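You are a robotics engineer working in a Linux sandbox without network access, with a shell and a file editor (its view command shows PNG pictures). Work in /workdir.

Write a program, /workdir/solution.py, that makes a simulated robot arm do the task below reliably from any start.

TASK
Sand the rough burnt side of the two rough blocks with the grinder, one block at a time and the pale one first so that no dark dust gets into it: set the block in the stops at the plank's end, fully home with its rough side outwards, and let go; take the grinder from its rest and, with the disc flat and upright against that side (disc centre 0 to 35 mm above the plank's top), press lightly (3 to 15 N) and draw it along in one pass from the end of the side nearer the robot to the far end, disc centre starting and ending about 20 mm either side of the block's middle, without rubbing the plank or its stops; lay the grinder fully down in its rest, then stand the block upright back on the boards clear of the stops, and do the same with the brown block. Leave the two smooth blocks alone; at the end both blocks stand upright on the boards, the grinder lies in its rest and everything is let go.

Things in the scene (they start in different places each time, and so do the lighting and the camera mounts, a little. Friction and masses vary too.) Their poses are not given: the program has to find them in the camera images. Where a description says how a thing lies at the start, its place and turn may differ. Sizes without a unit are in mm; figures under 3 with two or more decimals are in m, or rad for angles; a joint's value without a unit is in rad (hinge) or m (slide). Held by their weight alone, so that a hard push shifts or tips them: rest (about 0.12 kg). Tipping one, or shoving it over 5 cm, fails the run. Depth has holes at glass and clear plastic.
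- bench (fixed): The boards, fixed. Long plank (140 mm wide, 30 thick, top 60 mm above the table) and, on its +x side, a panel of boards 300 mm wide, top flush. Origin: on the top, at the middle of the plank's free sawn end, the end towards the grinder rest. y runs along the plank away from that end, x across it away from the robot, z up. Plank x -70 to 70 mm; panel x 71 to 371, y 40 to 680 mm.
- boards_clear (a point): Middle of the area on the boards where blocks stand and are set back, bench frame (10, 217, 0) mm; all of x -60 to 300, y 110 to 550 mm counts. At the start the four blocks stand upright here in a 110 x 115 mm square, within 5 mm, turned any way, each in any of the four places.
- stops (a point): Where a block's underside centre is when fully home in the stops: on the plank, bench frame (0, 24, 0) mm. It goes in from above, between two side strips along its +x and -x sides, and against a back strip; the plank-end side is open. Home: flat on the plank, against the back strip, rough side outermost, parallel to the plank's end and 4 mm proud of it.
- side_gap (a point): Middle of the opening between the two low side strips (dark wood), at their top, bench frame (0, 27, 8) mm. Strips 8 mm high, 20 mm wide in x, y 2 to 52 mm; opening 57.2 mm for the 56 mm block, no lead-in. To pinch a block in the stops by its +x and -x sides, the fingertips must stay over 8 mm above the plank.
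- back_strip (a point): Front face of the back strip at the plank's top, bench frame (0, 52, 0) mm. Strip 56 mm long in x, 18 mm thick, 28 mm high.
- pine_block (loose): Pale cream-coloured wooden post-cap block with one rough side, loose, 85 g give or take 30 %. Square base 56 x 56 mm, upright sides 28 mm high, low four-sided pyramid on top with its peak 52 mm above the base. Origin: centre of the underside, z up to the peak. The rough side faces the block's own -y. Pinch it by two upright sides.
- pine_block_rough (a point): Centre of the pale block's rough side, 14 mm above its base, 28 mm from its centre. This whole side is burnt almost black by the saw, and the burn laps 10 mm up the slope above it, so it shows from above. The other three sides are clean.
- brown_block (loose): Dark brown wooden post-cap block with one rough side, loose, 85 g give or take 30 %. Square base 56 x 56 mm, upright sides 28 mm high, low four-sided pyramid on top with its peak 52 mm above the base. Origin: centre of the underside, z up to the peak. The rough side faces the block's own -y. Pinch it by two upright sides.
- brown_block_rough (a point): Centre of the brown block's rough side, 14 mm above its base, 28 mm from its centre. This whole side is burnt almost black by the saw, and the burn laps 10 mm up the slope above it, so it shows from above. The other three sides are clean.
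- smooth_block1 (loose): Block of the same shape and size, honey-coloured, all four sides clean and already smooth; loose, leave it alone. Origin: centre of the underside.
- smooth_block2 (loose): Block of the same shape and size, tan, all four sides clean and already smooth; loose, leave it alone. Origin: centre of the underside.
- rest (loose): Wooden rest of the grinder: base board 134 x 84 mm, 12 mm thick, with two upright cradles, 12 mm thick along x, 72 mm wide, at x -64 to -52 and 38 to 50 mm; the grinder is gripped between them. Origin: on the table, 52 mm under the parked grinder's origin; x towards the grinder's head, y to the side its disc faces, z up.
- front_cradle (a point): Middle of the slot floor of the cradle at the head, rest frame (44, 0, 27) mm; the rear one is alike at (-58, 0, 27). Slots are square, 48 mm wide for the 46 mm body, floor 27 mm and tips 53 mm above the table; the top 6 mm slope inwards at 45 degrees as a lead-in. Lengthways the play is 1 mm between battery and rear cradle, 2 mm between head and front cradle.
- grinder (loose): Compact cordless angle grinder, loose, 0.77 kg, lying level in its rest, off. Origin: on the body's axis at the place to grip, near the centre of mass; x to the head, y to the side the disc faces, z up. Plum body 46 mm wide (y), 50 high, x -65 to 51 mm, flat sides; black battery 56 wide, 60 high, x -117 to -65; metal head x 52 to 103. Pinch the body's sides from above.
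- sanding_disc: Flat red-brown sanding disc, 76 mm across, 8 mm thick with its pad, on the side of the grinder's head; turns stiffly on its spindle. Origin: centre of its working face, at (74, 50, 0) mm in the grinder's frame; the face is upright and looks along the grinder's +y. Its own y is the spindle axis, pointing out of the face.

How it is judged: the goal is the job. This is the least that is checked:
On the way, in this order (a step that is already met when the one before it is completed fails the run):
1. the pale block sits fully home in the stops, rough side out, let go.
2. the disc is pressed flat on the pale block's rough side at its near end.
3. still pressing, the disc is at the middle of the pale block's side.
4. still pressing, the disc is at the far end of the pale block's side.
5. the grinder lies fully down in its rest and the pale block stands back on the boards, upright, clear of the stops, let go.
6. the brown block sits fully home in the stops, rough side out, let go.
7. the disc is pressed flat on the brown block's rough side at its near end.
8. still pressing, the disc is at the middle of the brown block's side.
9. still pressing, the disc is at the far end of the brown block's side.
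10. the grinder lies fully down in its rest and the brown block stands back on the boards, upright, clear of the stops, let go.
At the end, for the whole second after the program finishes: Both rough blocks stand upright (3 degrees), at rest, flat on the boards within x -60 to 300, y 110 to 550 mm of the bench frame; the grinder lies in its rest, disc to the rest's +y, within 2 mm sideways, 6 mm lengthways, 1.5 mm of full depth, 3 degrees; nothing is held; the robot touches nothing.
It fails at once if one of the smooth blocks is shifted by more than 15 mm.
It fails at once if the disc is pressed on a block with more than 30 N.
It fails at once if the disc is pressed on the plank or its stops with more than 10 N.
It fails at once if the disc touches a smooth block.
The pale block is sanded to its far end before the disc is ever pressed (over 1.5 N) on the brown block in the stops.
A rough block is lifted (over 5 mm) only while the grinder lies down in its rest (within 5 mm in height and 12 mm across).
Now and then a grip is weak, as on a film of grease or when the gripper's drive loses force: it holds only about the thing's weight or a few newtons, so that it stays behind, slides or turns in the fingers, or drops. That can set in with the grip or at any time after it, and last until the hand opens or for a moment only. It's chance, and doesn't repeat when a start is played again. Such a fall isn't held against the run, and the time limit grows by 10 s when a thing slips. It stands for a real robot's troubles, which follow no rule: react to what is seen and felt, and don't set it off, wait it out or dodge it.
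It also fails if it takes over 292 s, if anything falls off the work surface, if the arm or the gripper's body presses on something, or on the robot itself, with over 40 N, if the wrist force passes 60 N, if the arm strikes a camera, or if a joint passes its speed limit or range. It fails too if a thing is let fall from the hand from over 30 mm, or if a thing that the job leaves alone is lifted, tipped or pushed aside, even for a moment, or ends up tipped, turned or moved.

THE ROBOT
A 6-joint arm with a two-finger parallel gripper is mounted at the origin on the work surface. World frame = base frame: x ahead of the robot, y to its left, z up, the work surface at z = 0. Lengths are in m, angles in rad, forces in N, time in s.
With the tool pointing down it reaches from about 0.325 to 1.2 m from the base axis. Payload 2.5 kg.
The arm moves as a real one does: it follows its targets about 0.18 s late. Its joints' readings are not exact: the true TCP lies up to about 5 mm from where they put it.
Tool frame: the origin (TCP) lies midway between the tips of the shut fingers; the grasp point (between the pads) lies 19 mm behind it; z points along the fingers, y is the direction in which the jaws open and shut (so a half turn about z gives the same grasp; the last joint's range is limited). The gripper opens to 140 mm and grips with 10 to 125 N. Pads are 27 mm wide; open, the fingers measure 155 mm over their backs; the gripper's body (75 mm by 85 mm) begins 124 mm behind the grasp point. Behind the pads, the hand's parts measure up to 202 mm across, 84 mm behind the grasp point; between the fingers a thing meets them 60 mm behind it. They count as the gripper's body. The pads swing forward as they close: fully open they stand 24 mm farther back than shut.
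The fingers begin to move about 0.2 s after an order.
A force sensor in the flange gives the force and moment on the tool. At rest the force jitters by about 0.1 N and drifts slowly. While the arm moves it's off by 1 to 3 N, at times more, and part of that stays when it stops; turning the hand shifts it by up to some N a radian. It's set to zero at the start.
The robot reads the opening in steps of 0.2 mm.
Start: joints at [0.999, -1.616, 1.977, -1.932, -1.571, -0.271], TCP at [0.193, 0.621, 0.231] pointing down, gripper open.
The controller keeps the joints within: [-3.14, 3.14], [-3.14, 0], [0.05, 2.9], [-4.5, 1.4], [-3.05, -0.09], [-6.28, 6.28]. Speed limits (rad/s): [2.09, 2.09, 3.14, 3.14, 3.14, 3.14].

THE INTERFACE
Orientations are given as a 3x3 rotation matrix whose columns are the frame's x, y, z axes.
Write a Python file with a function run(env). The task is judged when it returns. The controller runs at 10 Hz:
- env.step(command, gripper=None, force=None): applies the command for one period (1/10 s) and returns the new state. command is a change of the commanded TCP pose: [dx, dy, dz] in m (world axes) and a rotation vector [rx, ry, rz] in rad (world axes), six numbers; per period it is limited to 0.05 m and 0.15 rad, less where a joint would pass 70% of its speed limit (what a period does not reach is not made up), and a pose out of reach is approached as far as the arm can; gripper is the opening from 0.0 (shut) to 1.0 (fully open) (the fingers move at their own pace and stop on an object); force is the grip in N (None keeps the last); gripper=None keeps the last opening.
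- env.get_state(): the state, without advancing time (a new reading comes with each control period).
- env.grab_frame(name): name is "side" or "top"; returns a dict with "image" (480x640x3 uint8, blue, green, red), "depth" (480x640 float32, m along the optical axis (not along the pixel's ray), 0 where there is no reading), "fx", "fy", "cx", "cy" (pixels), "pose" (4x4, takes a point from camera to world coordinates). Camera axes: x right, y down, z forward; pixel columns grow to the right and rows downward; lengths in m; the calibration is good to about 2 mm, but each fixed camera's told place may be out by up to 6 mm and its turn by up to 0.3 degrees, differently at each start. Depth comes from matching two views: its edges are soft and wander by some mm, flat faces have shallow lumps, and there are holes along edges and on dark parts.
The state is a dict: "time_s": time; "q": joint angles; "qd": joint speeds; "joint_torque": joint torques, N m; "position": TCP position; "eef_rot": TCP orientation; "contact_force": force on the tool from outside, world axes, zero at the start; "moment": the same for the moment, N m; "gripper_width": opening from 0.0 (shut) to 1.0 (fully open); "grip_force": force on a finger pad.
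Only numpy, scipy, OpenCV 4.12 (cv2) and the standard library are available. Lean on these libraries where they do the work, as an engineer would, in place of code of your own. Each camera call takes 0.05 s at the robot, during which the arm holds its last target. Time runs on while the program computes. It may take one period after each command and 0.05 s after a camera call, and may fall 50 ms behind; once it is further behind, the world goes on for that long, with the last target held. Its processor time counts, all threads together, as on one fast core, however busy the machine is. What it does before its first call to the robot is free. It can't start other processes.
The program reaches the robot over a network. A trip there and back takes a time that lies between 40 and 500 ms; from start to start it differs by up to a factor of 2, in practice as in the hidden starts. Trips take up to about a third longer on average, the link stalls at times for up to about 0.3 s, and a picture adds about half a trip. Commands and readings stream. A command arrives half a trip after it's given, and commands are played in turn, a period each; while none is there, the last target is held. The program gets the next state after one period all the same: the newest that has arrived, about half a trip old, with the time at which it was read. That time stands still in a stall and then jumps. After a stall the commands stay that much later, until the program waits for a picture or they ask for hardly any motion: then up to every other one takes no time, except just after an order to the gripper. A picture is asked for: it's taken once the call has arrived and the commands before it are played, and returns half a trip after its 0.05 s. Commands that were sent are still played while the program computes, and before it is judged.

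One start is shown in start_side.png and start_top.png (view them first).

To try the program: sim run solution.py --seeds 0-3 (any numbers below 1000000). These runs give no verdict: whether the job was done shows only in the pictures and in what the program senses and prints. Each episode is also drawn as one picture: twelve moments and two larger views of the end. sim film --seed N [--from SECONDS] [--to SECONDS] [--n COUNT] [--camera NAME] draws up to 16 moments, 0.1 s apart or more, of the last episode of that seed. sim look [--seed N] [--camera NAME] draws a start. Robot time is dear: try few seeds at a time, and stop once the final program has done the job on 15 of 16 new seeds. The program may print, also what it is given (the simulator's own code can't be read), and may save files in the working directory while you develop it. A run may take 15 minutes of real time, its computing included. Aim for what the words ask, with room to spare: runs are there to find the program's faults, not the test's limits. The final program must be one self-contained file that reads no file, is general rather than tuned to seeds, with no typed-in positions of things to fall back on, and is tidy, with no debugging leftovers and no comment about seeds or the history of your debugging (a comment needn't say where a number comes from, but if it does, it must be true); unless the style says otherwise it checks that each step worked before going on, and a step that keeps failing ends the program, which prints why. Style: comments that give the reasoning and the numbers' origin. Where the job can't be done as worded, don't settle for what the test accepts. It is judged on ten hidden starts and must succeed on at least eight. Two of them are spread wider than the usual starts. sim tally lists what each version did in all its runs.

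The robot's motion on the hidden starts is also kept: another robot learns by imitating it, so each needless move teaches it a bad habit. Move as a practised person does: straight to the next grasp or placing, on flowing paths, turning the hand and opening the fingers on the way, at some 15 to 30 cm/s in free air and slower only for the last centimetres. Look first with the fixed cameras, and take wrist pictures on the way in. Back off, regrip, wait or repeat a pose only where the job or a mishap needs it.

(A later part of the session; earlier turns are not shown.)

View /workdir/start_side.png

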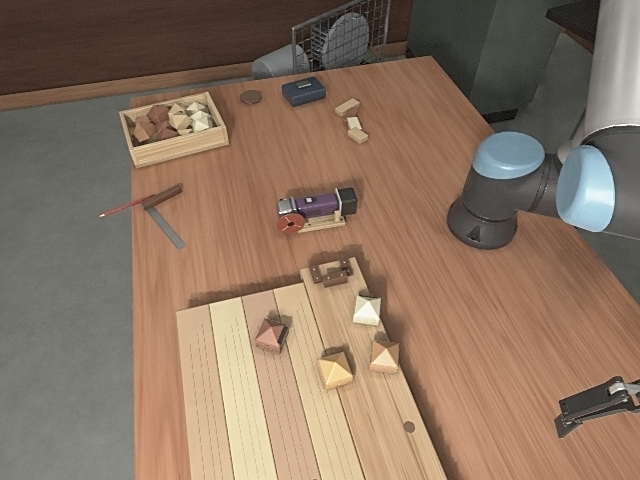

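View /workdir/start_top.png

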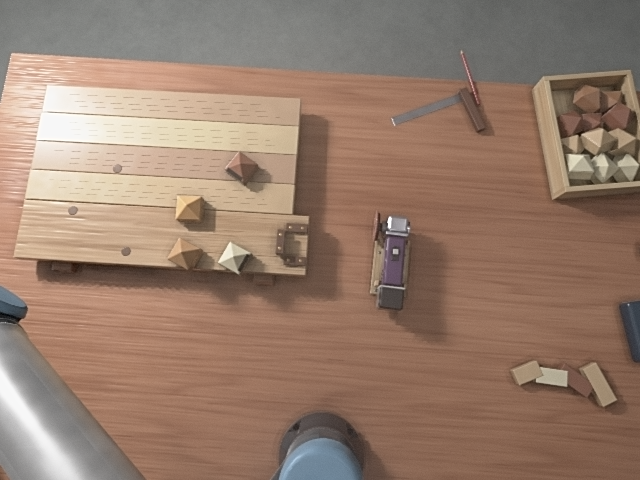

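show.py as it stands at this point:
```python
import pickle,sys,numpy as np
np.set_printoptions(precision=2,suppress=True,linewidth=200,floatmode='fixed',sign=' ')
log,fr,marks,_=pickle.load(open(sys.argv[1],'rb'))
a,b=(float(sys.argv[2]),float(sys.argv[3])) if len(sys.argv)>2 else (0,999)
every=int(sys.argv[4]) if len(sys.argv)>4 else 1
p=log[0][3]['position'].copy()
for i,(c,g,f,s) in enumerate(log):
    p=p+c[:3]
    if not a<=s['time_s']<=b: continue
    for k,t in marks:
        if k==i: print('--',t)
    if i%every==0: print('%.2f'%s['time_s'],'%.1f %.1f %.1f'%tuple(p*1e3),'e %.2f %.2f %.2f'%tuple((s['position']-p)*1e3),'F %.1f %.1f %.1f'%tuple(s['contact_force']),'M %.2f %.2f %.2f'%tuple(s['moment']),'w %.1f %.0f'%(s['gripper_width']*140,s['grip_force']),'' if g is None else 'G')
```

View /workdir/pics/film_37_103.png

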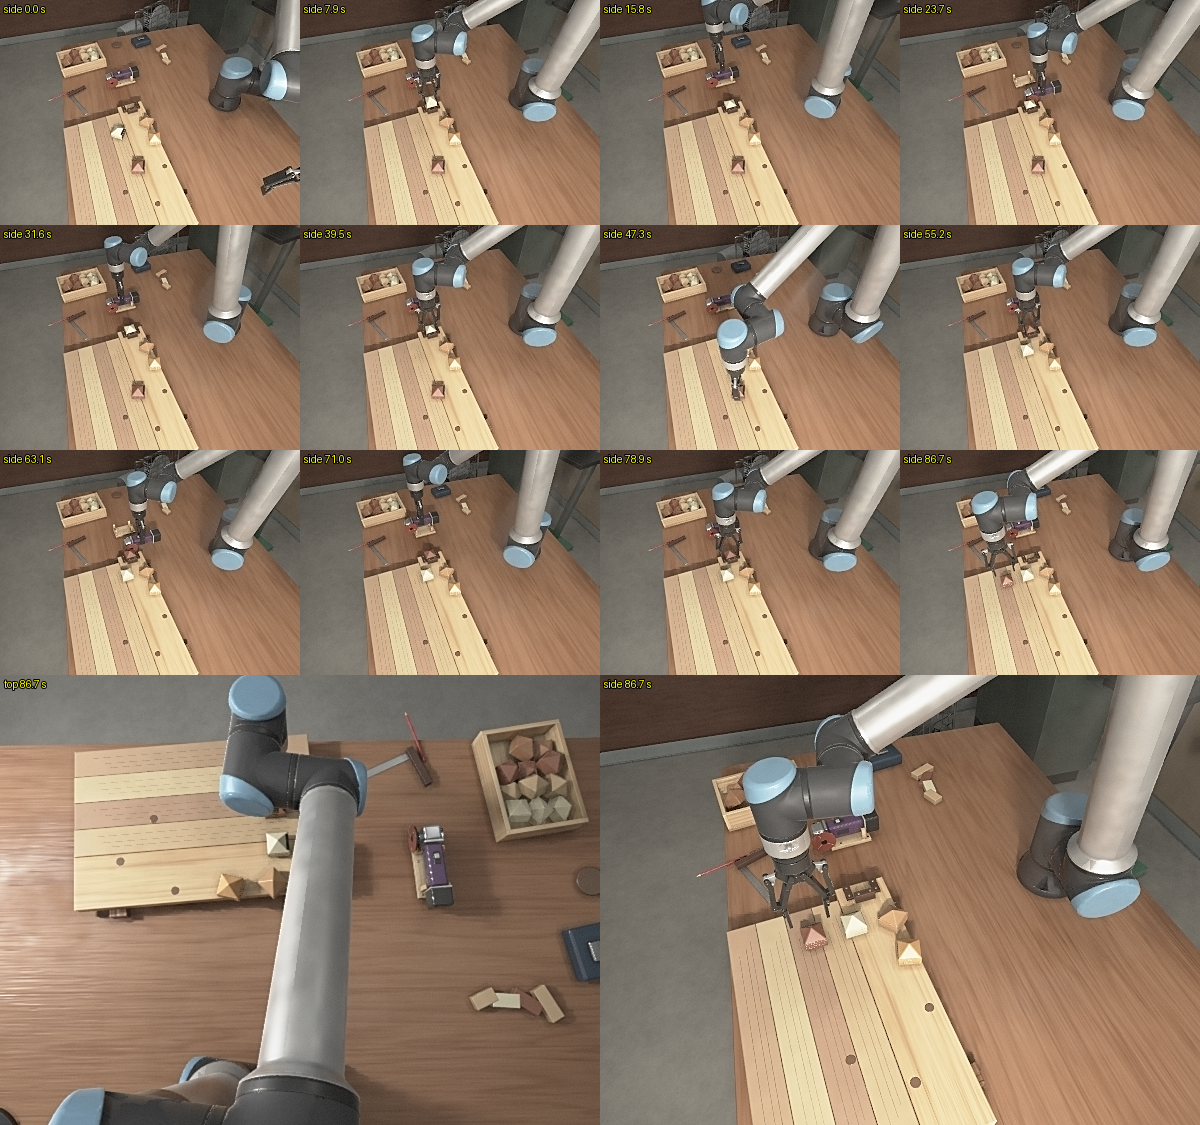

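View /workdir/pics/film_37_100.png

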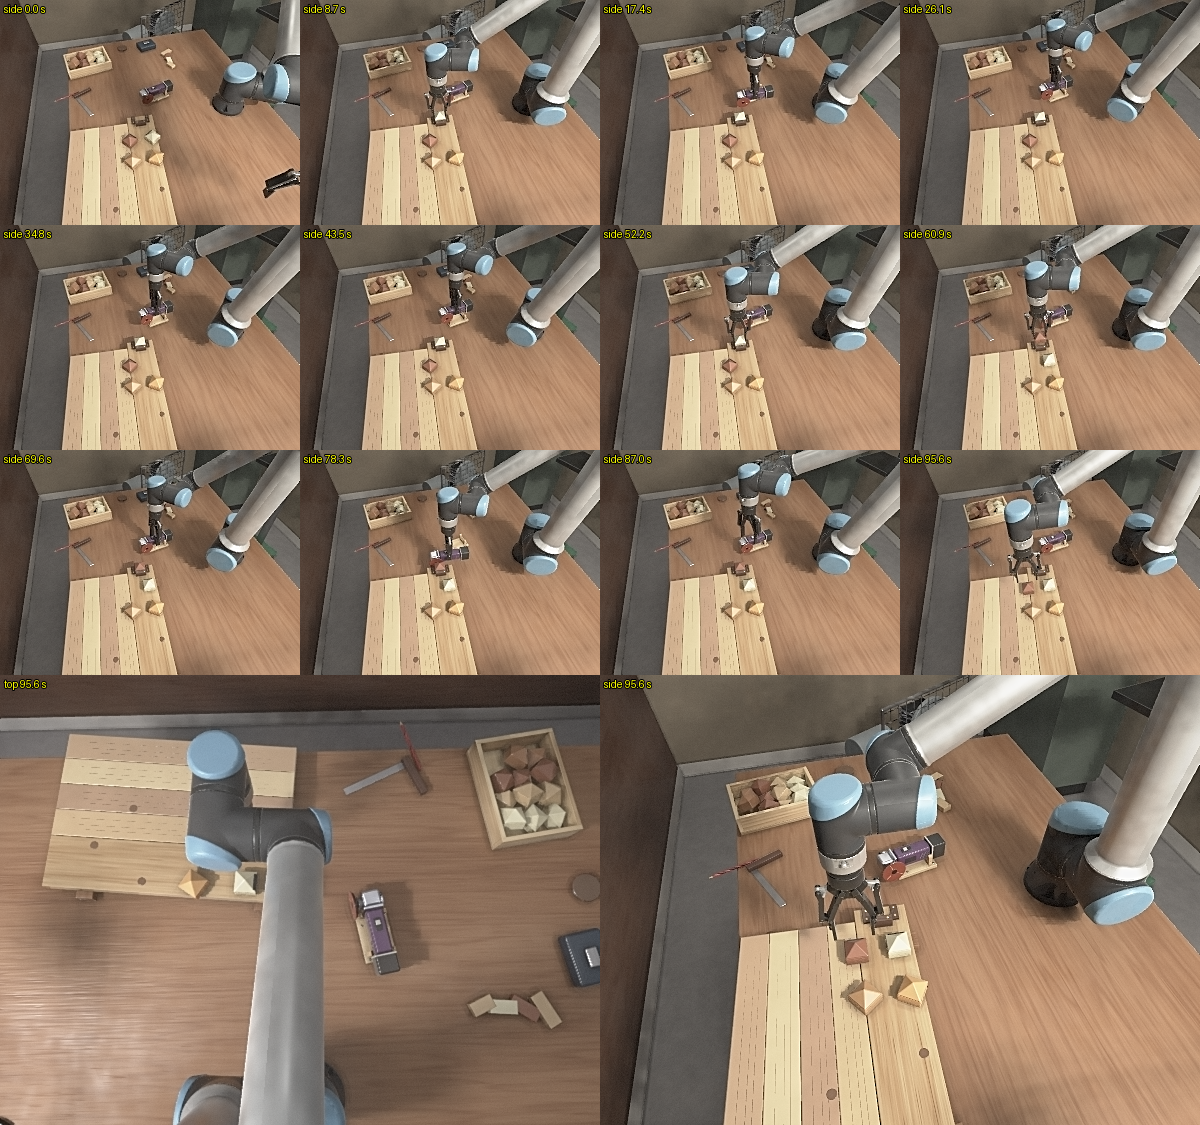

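```bash
cd /workdir && sim run solution.py --seeds 104-109
```

```text
seed 104: ran (78.87 s, 0.33 s of it while the program computed)
  peaks (forces smoothed over 0.04 s; joint_speed as a share of its limit): {'wrist_N': 18.56, 'joint_speed': 0.54}
  printed:
    pale block: pass made with 5.8 to 8.4 N
    brown block: pass made with 5.1 to 8.6 N
    Both blocks are sanded and set back; the grinder lies in its rest.
seed 105: ran (94.57 s, 0.43 s of it while the program computed)
  peaks (forces smoothed over 0.04 s; joint_speed as a share of its limit): {'wrist_N': 14.58, 'joint_speed': 0.47}
  printed:
    pale block: pass made with 5.4 to 7.7 N
    brown block: no pass made with this grip; laying the grinder down for a new one
    brown block: no pass made with this grip; laying the grinder down for a new one
    brown block, use grinder: the grinder does not lie in its rest
    brown block: pass made with 5.8 to 8.2 N
    Both blocks are sanded and set back; the grinder lies in its rest.
seed 106: ran (77.07 s, 0.35 s of it while the program computed)
  peaks (forces smoothed over 0.04 s; joint_speed as a share of its limit): {'wrist_N': 16.13, 'joint_speed': 0.54}
  printed:
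    pale block: pass made with 5.8 to 8.7 N
    brown block: pass made with 5.5 to 9.5 N
    Both blocks are sanded and set back; the grinder lies in its rest.
seed 107: ran (78.0 s, 0.33 s of it while the program computed)
  peaks (forces smoothed over 0.04 s; joint_speed as a share of its limit): {'wrist_N': 19.33, 'joint_speed': 0.5}
  printed:
    pale block: pass made with 5.3 to 8.7 N
    brown block: pass made with 5.7 to 8.6 N
    Both blocks are sanded and set back; the grinder lies in its rest.
seed 108: ran (78.2 s, 0.32 s of it while the program computed)
  peaks (forces smoothed over 0.04 s; joint_speed as a share of its limit): {'wrist_N': 14.49, 'joint_speed': 0.49}
  printed:
    pale block: pass made with 6.2 to 9.2 N
    brown block: pass made with 5.6 to 9.3 N
    Both blocks are sanded and set back; the grinder lies in its rest.
seed 109: ran (75.67 s, 0.33 s of it while the program computed)
  peaks (forces smoothed over 0.04 s; joint_speed as a share of its limit): {'wrist_N': 15.42, 'joint_speed': 0.56}
  printed:
    pale block: pass made with 6.4 to 8.5 N
    brown block: pass made with 5.9 to 8.5 N
    Both blocks are sanded and set back; the grinder lies in its rest.
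seed 104 drawn, picture: /workdir/pics/film_43_104.png
seed 105 drawn, picture: /workdir/pics/film_43_105.png
seed 106 drawn, picture: /workdir/pics/film_43_106.png
seed 107 drawn, picture: /workdir/pics/film_43_107.png
seed 108 drawn, picture: /workdir/pics/film_43_108.png
seed 109 drawn, picture: /workdir/pics/film_43_109.png
6 run
```

```bash
cd /workdir && sim film --seed 105 --from 53 --to 76 --n 16 --camera side
```

```text
picture: /workdir/pics/part_4_105.png
```

View /workdir/pics/part_4_105.png

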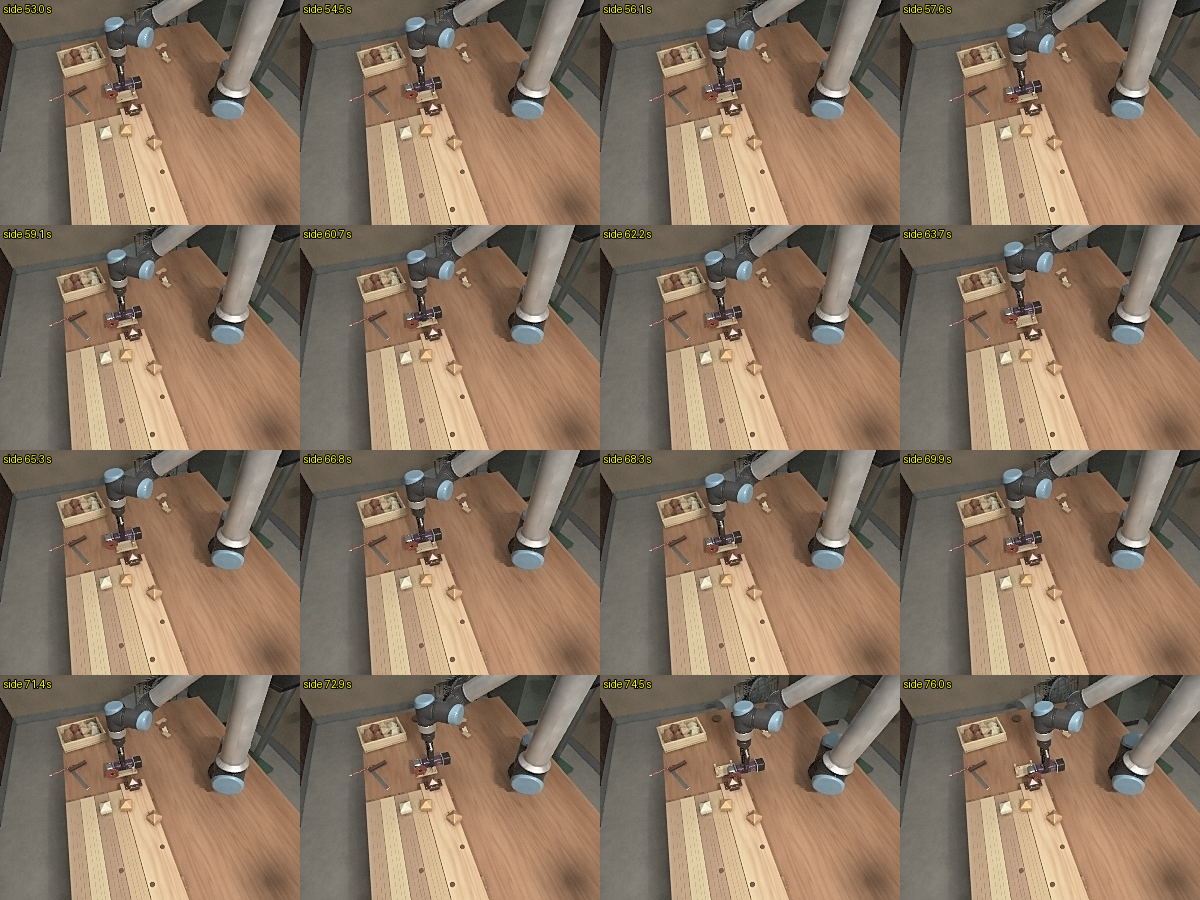

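```bash
cd /workdir && sim run dev.py --seeds 105 > b.txt; cat b.txt; cat fr.py
```

```text
seed 105: ran (75.53 s, 0.37 s of it while the program computed)
  peaks (forces smoothed over 0.04 s; joint_speed as a share of its limit): {'wrist_N': 15.36, 'joint_speed': 0.47}
  printed:
      0.8   > pale seat block 0.0
      6.8    hover 0.57 [ 0.17 -0.59  0.03] [0.  3.2 0.3] [ 4.2 -0.  -0.3] False
     10.1    back [ 0.  -0.5  1.5] [-1.  -7.1  0.1 -2.7  0.4  0. ]
     11.0    standing 0.51 [0.4 3.1 1.7] [ 2.3 -0.2 -0.1]
     11.0    home [ 0.3 -0.5  0.   0.  -0.  -0.7]
     11.0   > pale use grinder 11.0
     14.8    gripped [ 0.8 -1.5  0.1] [-0.1 -0.1  0.5]
     15.9    held grinder 0.39 [-0.2  0.5 -1.6] [ 0.1 -0.4 -0.4]
     15.9    held grinder 0.39 [ 0.  -0.2 -0.4] [ 0.1 -0.2  0.1]
     17.6    held grinder 0.36 [ 1.  -0.2  0.3] [-0.  -0.8  0.4]
     19.9    contact gap -0.2
     22.7 pale block: pass made with 5.4 to 7.7 N
     24.3    held grinder 0.37 [-0.5 -0.3  0. ] [ 0.1 -0.1 -0. ]
     28.1    laid 0.0002 [-2.   0.9  9.4  0.4  0.3 -0. ]
     28.7    parked 0.37 [ 0.1 -2.3 -0. ] [-0.  -0.  -0.1] [ 0.1  0.2 -1.1] [-0.1 -0.7 -0.3]
     28.7   > pale put back 28.7
     36.4    standing 0.60 [0.5 1.2 1. ] [ 1.4 -0.8  0.6]
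     36.4   > brown seat block 36.4
     42.7    hover 0.41 [ 0.6   0.78 -0.02] [ 0.  -1.2 -0. ] [-3.6 -0.1 -0.2] False
     46.7    back [0.  1.1 1.5] [ 0.  -6.7 -0.7 -2.2  0.2  0.1]
     47.7    standing 0.38 [2.3 2.2 2.7] [ 0.7 -4.   1.9]
     47.7    home [ 0.1 -1.   0.   0.  -0.   0.2]
     47.7   > brown use grinder 47.7
     51.4    gripped [ 0.3 -0.1  0. ] [-0.  -0.1  0.2]
     52.5    held grinder 0.40 [-0.1  0.6 -0.2] [-0.   0.2 -0. ]
     52.5    held grinder 0.39 [0.  0.1 0. ] [ 0.1 -0.1  0.1]
     54.3    held grinder 0.38 [ 0.7 -0.5 -0.1] [ 0.  -0.9  0.5]
     56.6    contact gap -0.7
     59.6 brown block: pass made with 5.5 to 8.0 N
     61.1    held grinder 0.38 [-0.6 -0.1  0. ] [ 0.2  0.1 -0. ]
     64.9    laid 0.0002 [-0.6 -0.3  7.3  0.2  0.3  0. ]
     65.5    parked 0.37 [-0.2 -2.3  0. ] [ 0. -0. -0.] [0.7 0.8 0.8] [-0.1 -1.5  0.9]
     65.5   > brown put back 65.5
     73.1    standing 0.50 [0.9 0.1 0.9] [-1.5 -1.8  0.8]
     74.1 Both blocks are sanded and set back; the grinder lies in its rest.
    LOG /workdir/data/r_9791569261.pkl
seed 105 drawn, picture: /workdir/pics/film_44_105.png
1 run
from lib import *
from dbg import *
import sys
def load(path):
    log,fr,marks,_=pickle.load(open(path,'rb'))
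    first={f[0]:View(f[3]) for f in fr[:2]}; B=find_bench(list(first.values()))
    return B,[(f[2],View(f[3],first[f[0]]),f[0]) for f in fr],first
if __name__=='__main__':
    ims=[]
    for a in sys.argv[1:]:
        p,ts=a.split(':'); B,F,_=load('data/r_%s.pkl'%p)
        for t in ts.split(','):
            s,v,n=min(F,key=lambda f:abs(f[0]['time_s']-float(t)))
            im=draw(v,[],s['position']+UP*.015,45,5); cv2.putText(im,'%s %.1f'%(p[-4:],s['time_s']),(5,20),0,.6,(0,255,0)); ims.append(im)
    while len(ims)%4: ims.append(ims[0]*0)
    cv2.imwrite('o.png',np.vstack([np.hstack(ims[i:i+4]) for i in range(0,len(ims),4)]))
```

```bash
cd /workdir && sim run solution.py --seeds 110-115
```

```text
seed 110: ran (79.08 s, 0.37 s of it while the program computed)
  peaks (forces smoothed over 0.04 s; joint_speed as a share of its limit): {'wrist_N': 14.42, 'joint_speed': 0.53}
  printed:
    pale block: pass made with 6.3 to 9.0 N
    brown block: pass made with 6.0 to 8.9 N
    Both blocks are sanded and set back; the grinder lies in its rest.
seed 111: ran (86.99 s, 0.36 s of it while the program computed)
  peaks (forces smoothed over 0.04 s; joint_speed as a share of its limit): {'wrist_N': 16.59, 'joint_speed': 0.53}
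  printed:
    pale block, use grinder: the grip is weak
    pale block: pass made with 5.7 to 8.6 N
    pale block, put back: it has left the fingers
    brown block: pass made with 5.2 to 8.5 N
    Both blocks are sanded and set back; the grinder lies in its rest.
seed 112: ran (106.62 s, 0.7 s of it while the program computed)
  peaks (forces smoothed over 0.04 s; joint_speed as a share of its limit): {'wrist_N': 19.38, 'joint_speed': 0.54}
  printed:
    pale block: it is not fully home yet
    pale block, seat block: the block does not sit flat in the stops
    pale block, seat block: the block does not sit flat in the stops
    pale block: pass made with 6.0 to 8.2 N
    brown block: pass made with 5.8 to 7.8 N
    Both blocks are sanded and set back; the grinder lies in its rest.
seed 113: ran (77.02 s, 0.37 s of it while the program computed)
  peaks (forces smoothed over 0.04 s; joint_speed as a share of its limit): {'wrist_N': 17.64, 'joint_speed': 0.5}
  printed:
    pale block: pass made with 5.8 to 8.3 N
    brown block: pass made with 5.8 to 8.8 N
    Both blocks are sanded and set back; the grinder lies in its rest.
seed 114: ran (75.98 s, 0.31 s of it while the program computed)
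  peaks (forces smoothed over 0.04 s; joint_speed as a share of its limit): {'wrist_N': 17.28, 'joint_speed': 0.56}
  printed:
    pale block: pass made with 6.4 to 8.4 N
    brown block: pass made with 5.7 to 8.4 N
    Both blocks are sanded and set back; the grinder lies in its rest.
seed 115: ran (78.21 s, 0.33 s of it while the program computed)
  peaks (forces smoothed over 0.04 s; joint_speed as a share of its limit): {'wrist_N': 17.51, 'joint_speed': 0.55}
  printed:
    pale block: pass made with 6.4 to 9.1 N
    brown block, use grinder: the grip is weak
    brown block: pass made with 6.6 to 8.6 N
    Both blocks are sanded and set back; the grinder lies in its rest.
seed 110 drawn, picture: /workdir/pics/film_50_110.png
seed 111 drawn, picture: /workdir/pics/film_50_111.png
seed 112 drawn, picture: /workdir/pics/film_50_112.png
seed 113 drawn, picture: /workdir/pics/film_50_113.png
seed 114 drawn, picture: /workdir/pics/film_50_114.png
seed 115 drawn, picture: /workdir/pics/film_50_115.png
6 run
```

```bash
cd /workdir && sim film --seed 112 --from 8 --to 44 --n 16 --camera side; sim run dev.py --seeds 112 > b.txt; cat b.txt; cat dbg.py
```

```text
picture: /workdir/pics/part_5_112.png
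seed 112: ran (79.78 s, 0.31 s of it while the program computed)
  peaks (forces smoothed over 0.04 s; joint_speed as a share of its limit): {'wrist_N': 24.56, 'joint_speed': 0.54}
  printed:
      0.7   > pale seat block 0.0
      7.2    hover 0.46 [-2.48 -1.55  0.05] [ 0.   2.8 -0.5] [ 5.5 -0.1 -0.3] False
     10.8    back [0.  0.8 1.5] [-2.7 -7.2 -0.7 -2.5  0.7 -0. ]
     11.6    standing 0.49 [ 0.1  2.2 -0. ] [ 2.8 -0.1  0.2]
     11.6    home [ 0.5 -0.7  0.  -0.  -0.  -0.9]
     11.6   > pale use grinder 11.6
     15.5    gripped [ 0.8 -5.7 -0.1] [-0.  0. -0.]
     16.6    held grinder 0.39 [-0.1 -0.  -2.3] [ 0.2 -0.5 -0.3]
     16.6    held grinder 0.39 [ 0.1 -0.5 -0.9] [ 0.2 -0.3  0. ]
     18.9    held grinder 0.40 [ 0.1  0.2 -0.9] [-0.1  0.7  0.4]
     19.8    contact gap 2.9
     22.4 pale block: pass made with 5.3 to 8.0 N
     24.6    held grinder 0.37 [-0.6 -0.3 -0.8] [ 0.3  0.3 -0.2]
     28.4    laid 0.0001 [-1.7  0.8  9.4  0.4  0.3  0. ]
     28.9    parked 0.37 [ 0.4 -2.  -0. ] [-0.  0.  0.] [-0.  -0.5 -0.5] [-0.1  0.  -0.1]
     28.9   > pale put back 28.9
     32.9 pale block, put back: it has left the fingers
     33.5    standing 0.46 [-0.9  2.3 -1.1] [ 4.4  2.1 -0.3]
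     33.5   > pale put back 33.5
     40.7    standing 0.47 [0.2 1.9 1.8] [ 2.4 -0.8  0.3]
     40.7   > brown seat block 40.7
     45.2    hover 0.53 [-0.17  0.76  0.01] [-0.3 -0.5 -0. ] [-1.1  0.1 -0.4] False
     48.1    strip 0.0 7.5 [-1.5 -0.1  3.9] [90. 15.]
     50.9    back [-0.8  1.5  1.5] [-0.7 -2.4 -0.4 -0.7  0.1 -0. ]
     51.8    standing 0.60 [-1.1 -0.6 -0.2] [-0.7  1.5 -1. ]
     51.8    home [ 0.  -0.7 -0.  -0.   0.   0.3]
     51.8   > brown use grinder 51.8
     55.6    gripped [ 0.3 -0.  -0. ] [-0.1  0.   0.1]
     56.7    held grinder 0.41 [-0.  -0.1 -2.5] [ 0.1 -0.5 -0.4]
     56.7    held grinder 0.41 [-0.  -0.6 -1.1] [ 0.2 -0.2 -0.1]
     59.0    held grinder 0.41 [ 0.1  0.2 -0.7] [-0.1  0.6  0.5]
     59.6    contact gap 3.5
     62.7 brown block: pass made with 5.9 to 7.9 N
     64.9    held grinder 0.37 [-0.9 -0.4 -0.8] [ 0.2  0.3 -0.3]
     69.5    laid 0.0001 [-1.7  0.9 10.3  0.3  0.3  0. ]
     70.0    parked 0.36 [ 0.4 -1.7  0. ] [-0.  -0.   0.1] [0.5 0.4 0.7] [-0.8 -0.8  0.5]
     70.0   > brown put back 70.0
     77.4    standing 0.51 [-1.2  0.2  0.4] [-0.2  1.5 -1. ]
     78.4 Both blocks are sanded and set back; the grinder lies in its rest.
    LOG /workdir/data/r_26353750.pkl
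seed 112 drawn, picture: /workdir/pics/film_51_112.png
1 run
import pickle,cv2,numpy as np,time
def draw(view,items,centre,half=60,s=6):
    c=view.project(np.array([centre]))[0][0].astype(int)-half
    im=cv2.getRectSubPix(np.clip(view.image,0,255).astype(np.uint8),(2*half+1,2*half+1),(float(c[0]+half),float(c[1]+half)))
    im=cv2.resize(im,None,fx=s,fy=s,interpolation=cv2.INTER_CUBIC)
    for sh,T in items:
        eye=np.linalg.inv(T)[:3]@np.r_[view.T[:3,3],1]
        e=sh.edges_seen(eye)[:,:3]
        for u in view.project(e@T[:3,:3].T+T[:3,3])[0]:
            cv2.circle(im,tuple(np.round((u-c+.5)*s-.5).astype(int).tolist()),1,(0,255,0),-1)
    return im
```

View /workdir/pics/part_5_112.png

```bash
cd /workdir && python3 fr.py 26353750:7,11.5,16.5,19,33.5,40.6,45,51.7; python3 show.py data/r_26353750.pkl 19 22.6 1;  python3 show.py data/r_26353750.pkl 58.8 62.8 1
```

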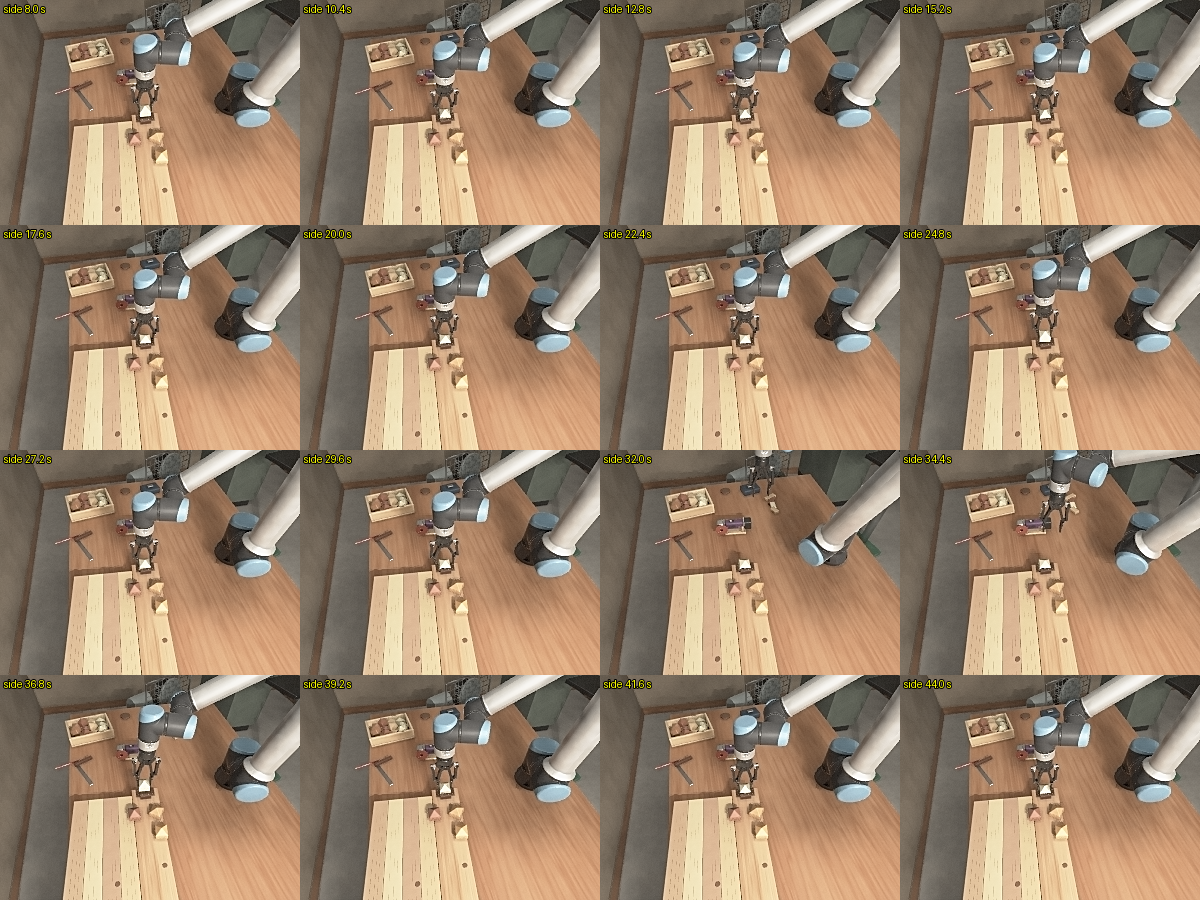

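```text
19.09 436.7 -32.7 66.4 e -1.04 -3.23 -0.41 F 0.1 -2.3 -7.2 M -0.06 0.03 0.07 w 43.4 99 
19.19 436.7 -32.7 66.4 e -0.95 -2.33 -0.45 F 0.4 -3.0 -6.9 M -0.05 0.04 0.09 w 43.4 99 
19.29 436.7 -32.7 66.4 e -0.76 -0.95 -0.52 F 0.2 -1.9 -6.9 M 0.03 0.03 0.07 w 43.4 99 
19.39 436.7 -32.7 66.4 e -0.66 -0.16 -0.54 F 0.1 -1.9 -7.0 M 0.01 0.04 0.06 w 43.4 99 
19.49 436.8 -32.4 66.4 e -0.65 -0.27 -0.53 F -0.4 -3.7 -6.8 M -0.50 0.17 -0.08 w 43.4 99 
19.59 436.8 -32.1 66.4 e -0.68 -0.53 -0.52 F -0.2 -4.4 -7.0 M -0.69 0.21 -0.13 w 43.4 99 
19.69 436.8 -31.9 66.4 e -0.67 -0.60 -0.51 F -0.5 -5.4 -6.9 M -1.04 0.31 -0.23 w 43.4 99 
19.79 436.8 -32.1 66.4 e -0.61 -0.18 -0.48 F -0.7 -6.6 -7.2 M -1.52 0.41 -0.38 w 43.4 99 
--    contact gap 2.9
19.89 436.8 -32.1 66.4 e -0.59 -0.06 -0.45 F -1.1 -7.4 -7.2 M -1.91 0.54 -0.50 w 43.4 99 
19.99 436.8 -32.1 66.4 e -0.60 -0.11 -0.45 F -1.3 -7.5 -7.0 M -1.88 0.55 -0.48 w 43.4 99 
20.09 436.8 -32.0 66.4 e -0.60 -0.21 -0.45 F -0.9 -7.5 -7.2 M -1.85 0.53 -0.47 w 43.4 99 
20.19 437.2 -32.0 66.4 e -0.94 -0.21 -0.42 F -1.3 -7.5 -7.2 M -1.91 0.55 -0.49 w 43.4 99 
20.29 438.2 -32.1 66.4 e -1.96 -0.11 -0.44 F -1.3 -7.7 -7.2 M -1.96 0.58 -0.50 w 43.4 99 
20.39 439.8 -32.2 66.4 e -3.35 0.01 -0.46 F -1.4 -7.9 -7.1 M -2.02 0.61 -0.52 w 43.4 99 
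20.49 441.9 -32.3 66.4 e -4.80 0.10 -0.43 F -2.2 -8.5 -7.2 M -2.10 0.64 -0.56 w 43.4 99 
20.59 444.3 -32.5 66.4 e -6.16 0.25 -0.45 F -2.1 -8.1 -7.2 M -2.18 0.66 -0.58 w 43.4 99 
20.69 447.2 -32.8 66.4 e -7.30 0.34 -0.45 F -2.2 -8.7 -7.1 M -2.24 0.68 -0.59 w 43.4 99 
20.79 450.2 -33.0 66.4 e -8.23 0.42 -0.43 F -2.1 -8.5 -7.5 M -2.29 0.68 -0.61 w 43.4 99 
20.89 453.4 -33.3 66.4 e -8.96 0.48 -0.43 F -1.7 -8.6 -7.7 M -2.32 0.69 -0.61 w 43.4 99 
20.99 456.8 -33.6 66.4 e -9.45 0.53 -0.42 F -2.4 -9.0 -7.7 M -2.36 0.67 -0.62 w 43.4 99 
21.09 460.1 -33.9 66.4 e -9.68 0.54 -0.40 F -2.0 -8.0 -7.4 M -2.39 0.67 -0.62 w 43.4 99 
21.19 463.3 -34.2 66.4 e -9.72 0.54 -0.41 F -1.4 -8.6 -7.0 M -2.40 0.67 -0.61 w 43.4 99 
21.29 466.3 -34.4 66.4 e -9.52 0.53 -0.41 F -2.2 -8.8 -6.8 M -2.43 0.69 -0.59 w 43.4 99 
21.39 469.2 -34.7 66.4 e -9.11 0.47 -0.42 F -2.4 -8.8 -6.7 M -2.45 0.70 -0.56 w 43.4 99 
21.49 471.6 -34.9 66.4 e -8.42 0.40 -0.40 F -2.1 -10.0 -7.1 M -2.44 0.67 -0.52 w 43.4 99 
21.58 473.7 -35.1 66.4 e -7.79 0.35 -0.43 F -1.1 -8.9 -7.1 M -2.44 0.65 -0.51 w 43.4 99 
21.69 475.3 -35.2 66.4 e -6.40 0.19 -0.40 F -2.1 -8.8 -7.4 M -2.44 0.65 -0.50 w 43.4 99 
21.79 476.3 -35.3 66.4 e -5.04 0.07 -0.36 F -1.6 -9.0 -7.2 M -2.46 0.64 -0.49 w 43.4 99 
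21.89 476.7 -35.3 66.4 e -3.49 -0.08 -0.42 F -1.9 -8.7 -7.7 M -2.49 0.64 -0.49 w 43.4 99 
21.99 476.7 -35.3 66.4 e -2.07 -0.23 -0.43 F -2.2 -8.8 -7.1 M -2.55 0.67 -0.48 w 43.4 99 
22.09 476.7 -35.2 66.4 e -1.20 -0.32 -0.40 F -2.1 -9.4 -7.6 M -2.59 0.67 -0.48 w 43.4 99 
22.19 476.7 -35.2 66.4 e -0.83 -0.34 -0.43 F -2.2 -9.7 -7.2 M -2.68 0.70 -0.48 w 43.4 99 
22.29 476.7 -35.2 66.4 e -0.71 -0.38 -0.44 F -2.1 -10.1 -7.6 M -2.74 0.73 -0.50 w 43.4 99 
22.39 476.7 -35.2 66.4 e -0.65 -0.39 -0.42 F -2.2 -10.4 -7.7 M -2.80 0.74 -0.50 w 43.4 99 
-- pale block: pass made with 5.3 to 8.0 N
22.49 476.4 -38.1 67.5 e -0.38 2.56 -1.49 F -2.3 -10.3 -7.6 M -2.84 0.76 -0.51 w 43.4 99 
22.59 476.0 -47.1 70.2 e 0.01 11.35 -4.18 F -1.4 -8.1 -8.2 M -2.21 0.46 -0.43 w 43.4 99 
59.00 436.0 -36.1 66.8 e -0.63 0.27 -0.57 F -0.1 -2.0 -7.5 M -0.01 0.03 0.05 w 43.4 99 
--    held grinder 0.41 [ 0.1  0.2 -0.7] [-0.1  0.6  0.5]
59.10 436.2 -34.3 66.8 e -0.85 -1.55 -0.48 F -0.2 -2.3 -7.5 M -0.01 0.03 0.06 w 43.4 99 
59.20 436.5 -32.4 66.7 e -1.08 -3.29 -0.43 F -0.4 -2.4 -7.6 M -0.06 0.04 0.05 w 43.4 99 
59.30 436.5 -32.4 66.7 e -0.96 -2.43 -0.46 F -0.7 -1.8 -7.1 M -0.04 0.06 0.05 w 43.4 99 
59.40 436.5 -32.4 66.7 e -0.79 -1.07 -0.52 F -0.1 -1.5 -7.6 M 0.03 0.03 0.05 w 43.4 99 
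59.50 436.5 -32.4 66.7 e -0.69 -0.31 -0.52 F -1.2 -4.2 -7.6 M -0.85 0.24 -0.22 w 43.4 99 
59.60 436.5 -32.4 66.7 e -0.62 -0.14 -0.47 F -1.4 -4.9 -7.7 M -1.30 0.36 -0.36 w 43.4 99 
--    contact gap 3.5
59.70 436.5 -32.4 66.7 e -0.60 -0.07 -0.46 F -1.5 -5.4 -7.7 M -1.45 0.41 -0.40 w 43.4 99 
59.80 436.5 -32.4 66.7 e -0.60 -0.13 -0.46 F -1.6 -5.8 -7.8 M -1.51 0.42 -0.41 w 43.4 99 
59.90 436.5 -32.3 66.7 e -0.62 -0.16 -0.47 F -1.5 -5.9 -7.8 M -1.54 0.44 -0.42 w 43.4 99 
60.00 436.5 -32.2 66.7 e -0.61 -0.22 -0.46 F -1.4 -6.2 -7.9 M -1.60 0.46 -0.44 w 43.4 99 
60.10 436.5 -32.2 66.7 e -0.60 -0.25 -0.45 F -1.7 -6.5 -7.6 M -1.72 0.50 -0.47 w 43.4 99 
60.20 436.5 -32.1 66.7 e -0.61 -0.27 -0.46 F -2.0 -6.8 -7.8 M -1.83 0.52 -0.50 w 43.4 99 
60.30 436.5 -32.1 66.7 e -0.60 -0.29 -0.43 F -1.7 -7.1 -7.9 M -1.94 0.55 -0.53 w 43.4 99 
60.40 436.5 -32.0 66.7 e -0.60 -0.29 -0.42 F -1.8 -7.4 -7.7 M -2.05 0.59 -0.56 w 43.4 99 
60.50 436.9 -32.0 66.7 e -0.95 -0.27 -0.42 F -2.0 -7.6 -7.8 M -2.14 0.60 -0.60 w 43.4 99 
60.60 437.9 -32.1 66.7 e -1.96 -0.16 -0.43 F -2.0 -7.9 -7.6 M -2.25 0.66 -0.62 w 43.4 99 
60.70 439.5 -32.2 66.7 e -3.34 -0.04 -0.43 F -2.0 -8.1 -7.5 M -2.32 0.64 -0.65 w 43.4 99 
60.80 441.6 -32.4 66.7 e -4.77 0.07 -0.40 F -2.0 -8.4 -7.0 M -2.39 0.68 -0.67 w 43.4 99 
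60.90 444.0 -32.6 66.7 e -6.14 0.21 -0.42 F -1.8 -8.8 -7.1 M -2.46 0.69 -0.67 w 43.4 99 
61.00 446.9 -32.8 66.7 e -7.28 0.31 -0.42 F -1.9 -8.8 -7.3 M -2.53 0.71 -0.69 w 43.4 99 
61.10 449.9 -33.1 66.7 e -8.21 0.40 -0.41 F -2.0 -9.2 -7.6 M -2.59 0.72 -0.67 w 43.4 99 
61.20 453.1 -33.4 66.7 e -8.94 0.47 -0.41 F -2.9 -9.5 -7.5 M -2.62 0.73 -0.69 w 43.4 99 
61.30 456.4 -33.7 66.7 e -9.43 0.51 -0.39 F -3.1 -9.5 -7.5 M -2.64 0.74 -0.67 w 43.4 99 
61.40 459.8 -34.0 66.7 e -9.68 0.52 -0.39 F -2.0 -9.4 -7.0 M -2.62 0.71 -0.64 w 43.4 99 
61.50 463.0 -34.3 66.7 e -9.69 0.50 -0.38 F -2.6 -9.7 -7.0 M -2.62 0.72 -0.61 w 43.4 99 
61.60 466.0 -34.6 66.7 e -9.50 0.50 -0.39 F -2.2 -10.4 -6.2 M -2.61 0.71 -0.55 w 43.4 99 
61.70 468.8 -34.8 66.7 e -9.07 0.48 -0.39 F -2.4 -9.9 -6.4 M -2.59 0.71 -0.54 w 43.4 99 
61.80 471.3 -35.1 66.7 e -8.42 0.41 -0.39 F -2.4 -8.6 -7.0 M -2.56 0.68 -0.54 w 43.4 99 
61.90 473.4 -35.2 66.7 e -7.53 0.32 -0.41 F -2.2 -9.5 -6.5 M -2.54 0.68 -0.49 w 43.4 99 
62.00 475.0 -35.4 66.7 e -6.39 0.21 -0.39 F -2.1 -8.9 -7.5 M -2.52 0.66 -0.48 w 43.4 99 
62.10 476.0 -35.4 66.7 e -5.04 0.06 -0.35 F -2.6 -8.7 -7.7 M -2.49 0.64 -0.47 w 43.4 99 
62.20 476.4 -35.5 66.7 e -3.49 -0.07 -0.42 F -2.2 -9.3 -7.5 M -2.50 0.64 -0.45 w 43.4 99 
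62.30 476.4 -35.4 66.7 e -2.06 -0.21 -0.42 F -2.0 -9.3 -7.5 M -2.51 0.63 -0.44 w 43.4 99 
62.40 476.4 -35.4 66.7 e -1.20 -0.30 -0.42 F -2.3 -9.2 -7.2 M -2.56 0.66 -0.44 w 43.4 99 
62.50 476.4 -35.4 66.7 e -0.83 -0.34 -0.43 F -2.2 -8.8 -6.9 M -2.63 0.69 -0.47 w 43.4 99 
62.60 476.4 -35.4 66.7 e -0.68 -0.36 -0.42 F -2.2 -9.4 -7.0 M -2.70 0.71 -0.48 w 43.4 99 
62.70 476.4 -35.4 66.7 e -0.62 -0.39 -0.42 F -2.4 -9.5 -7.1 M -2.75 0.73 -0.49 w 43.4 99 
-- brown block: pass made with 5.9 to 7.9 N
62.80 476.1 -38.3 67.7 e -0.36 2.57 -1.44 F -2.4 -9.7 -7.2 M -2.82 0.74 -0.49 w 43.4 99
```

View /workdir/o.png

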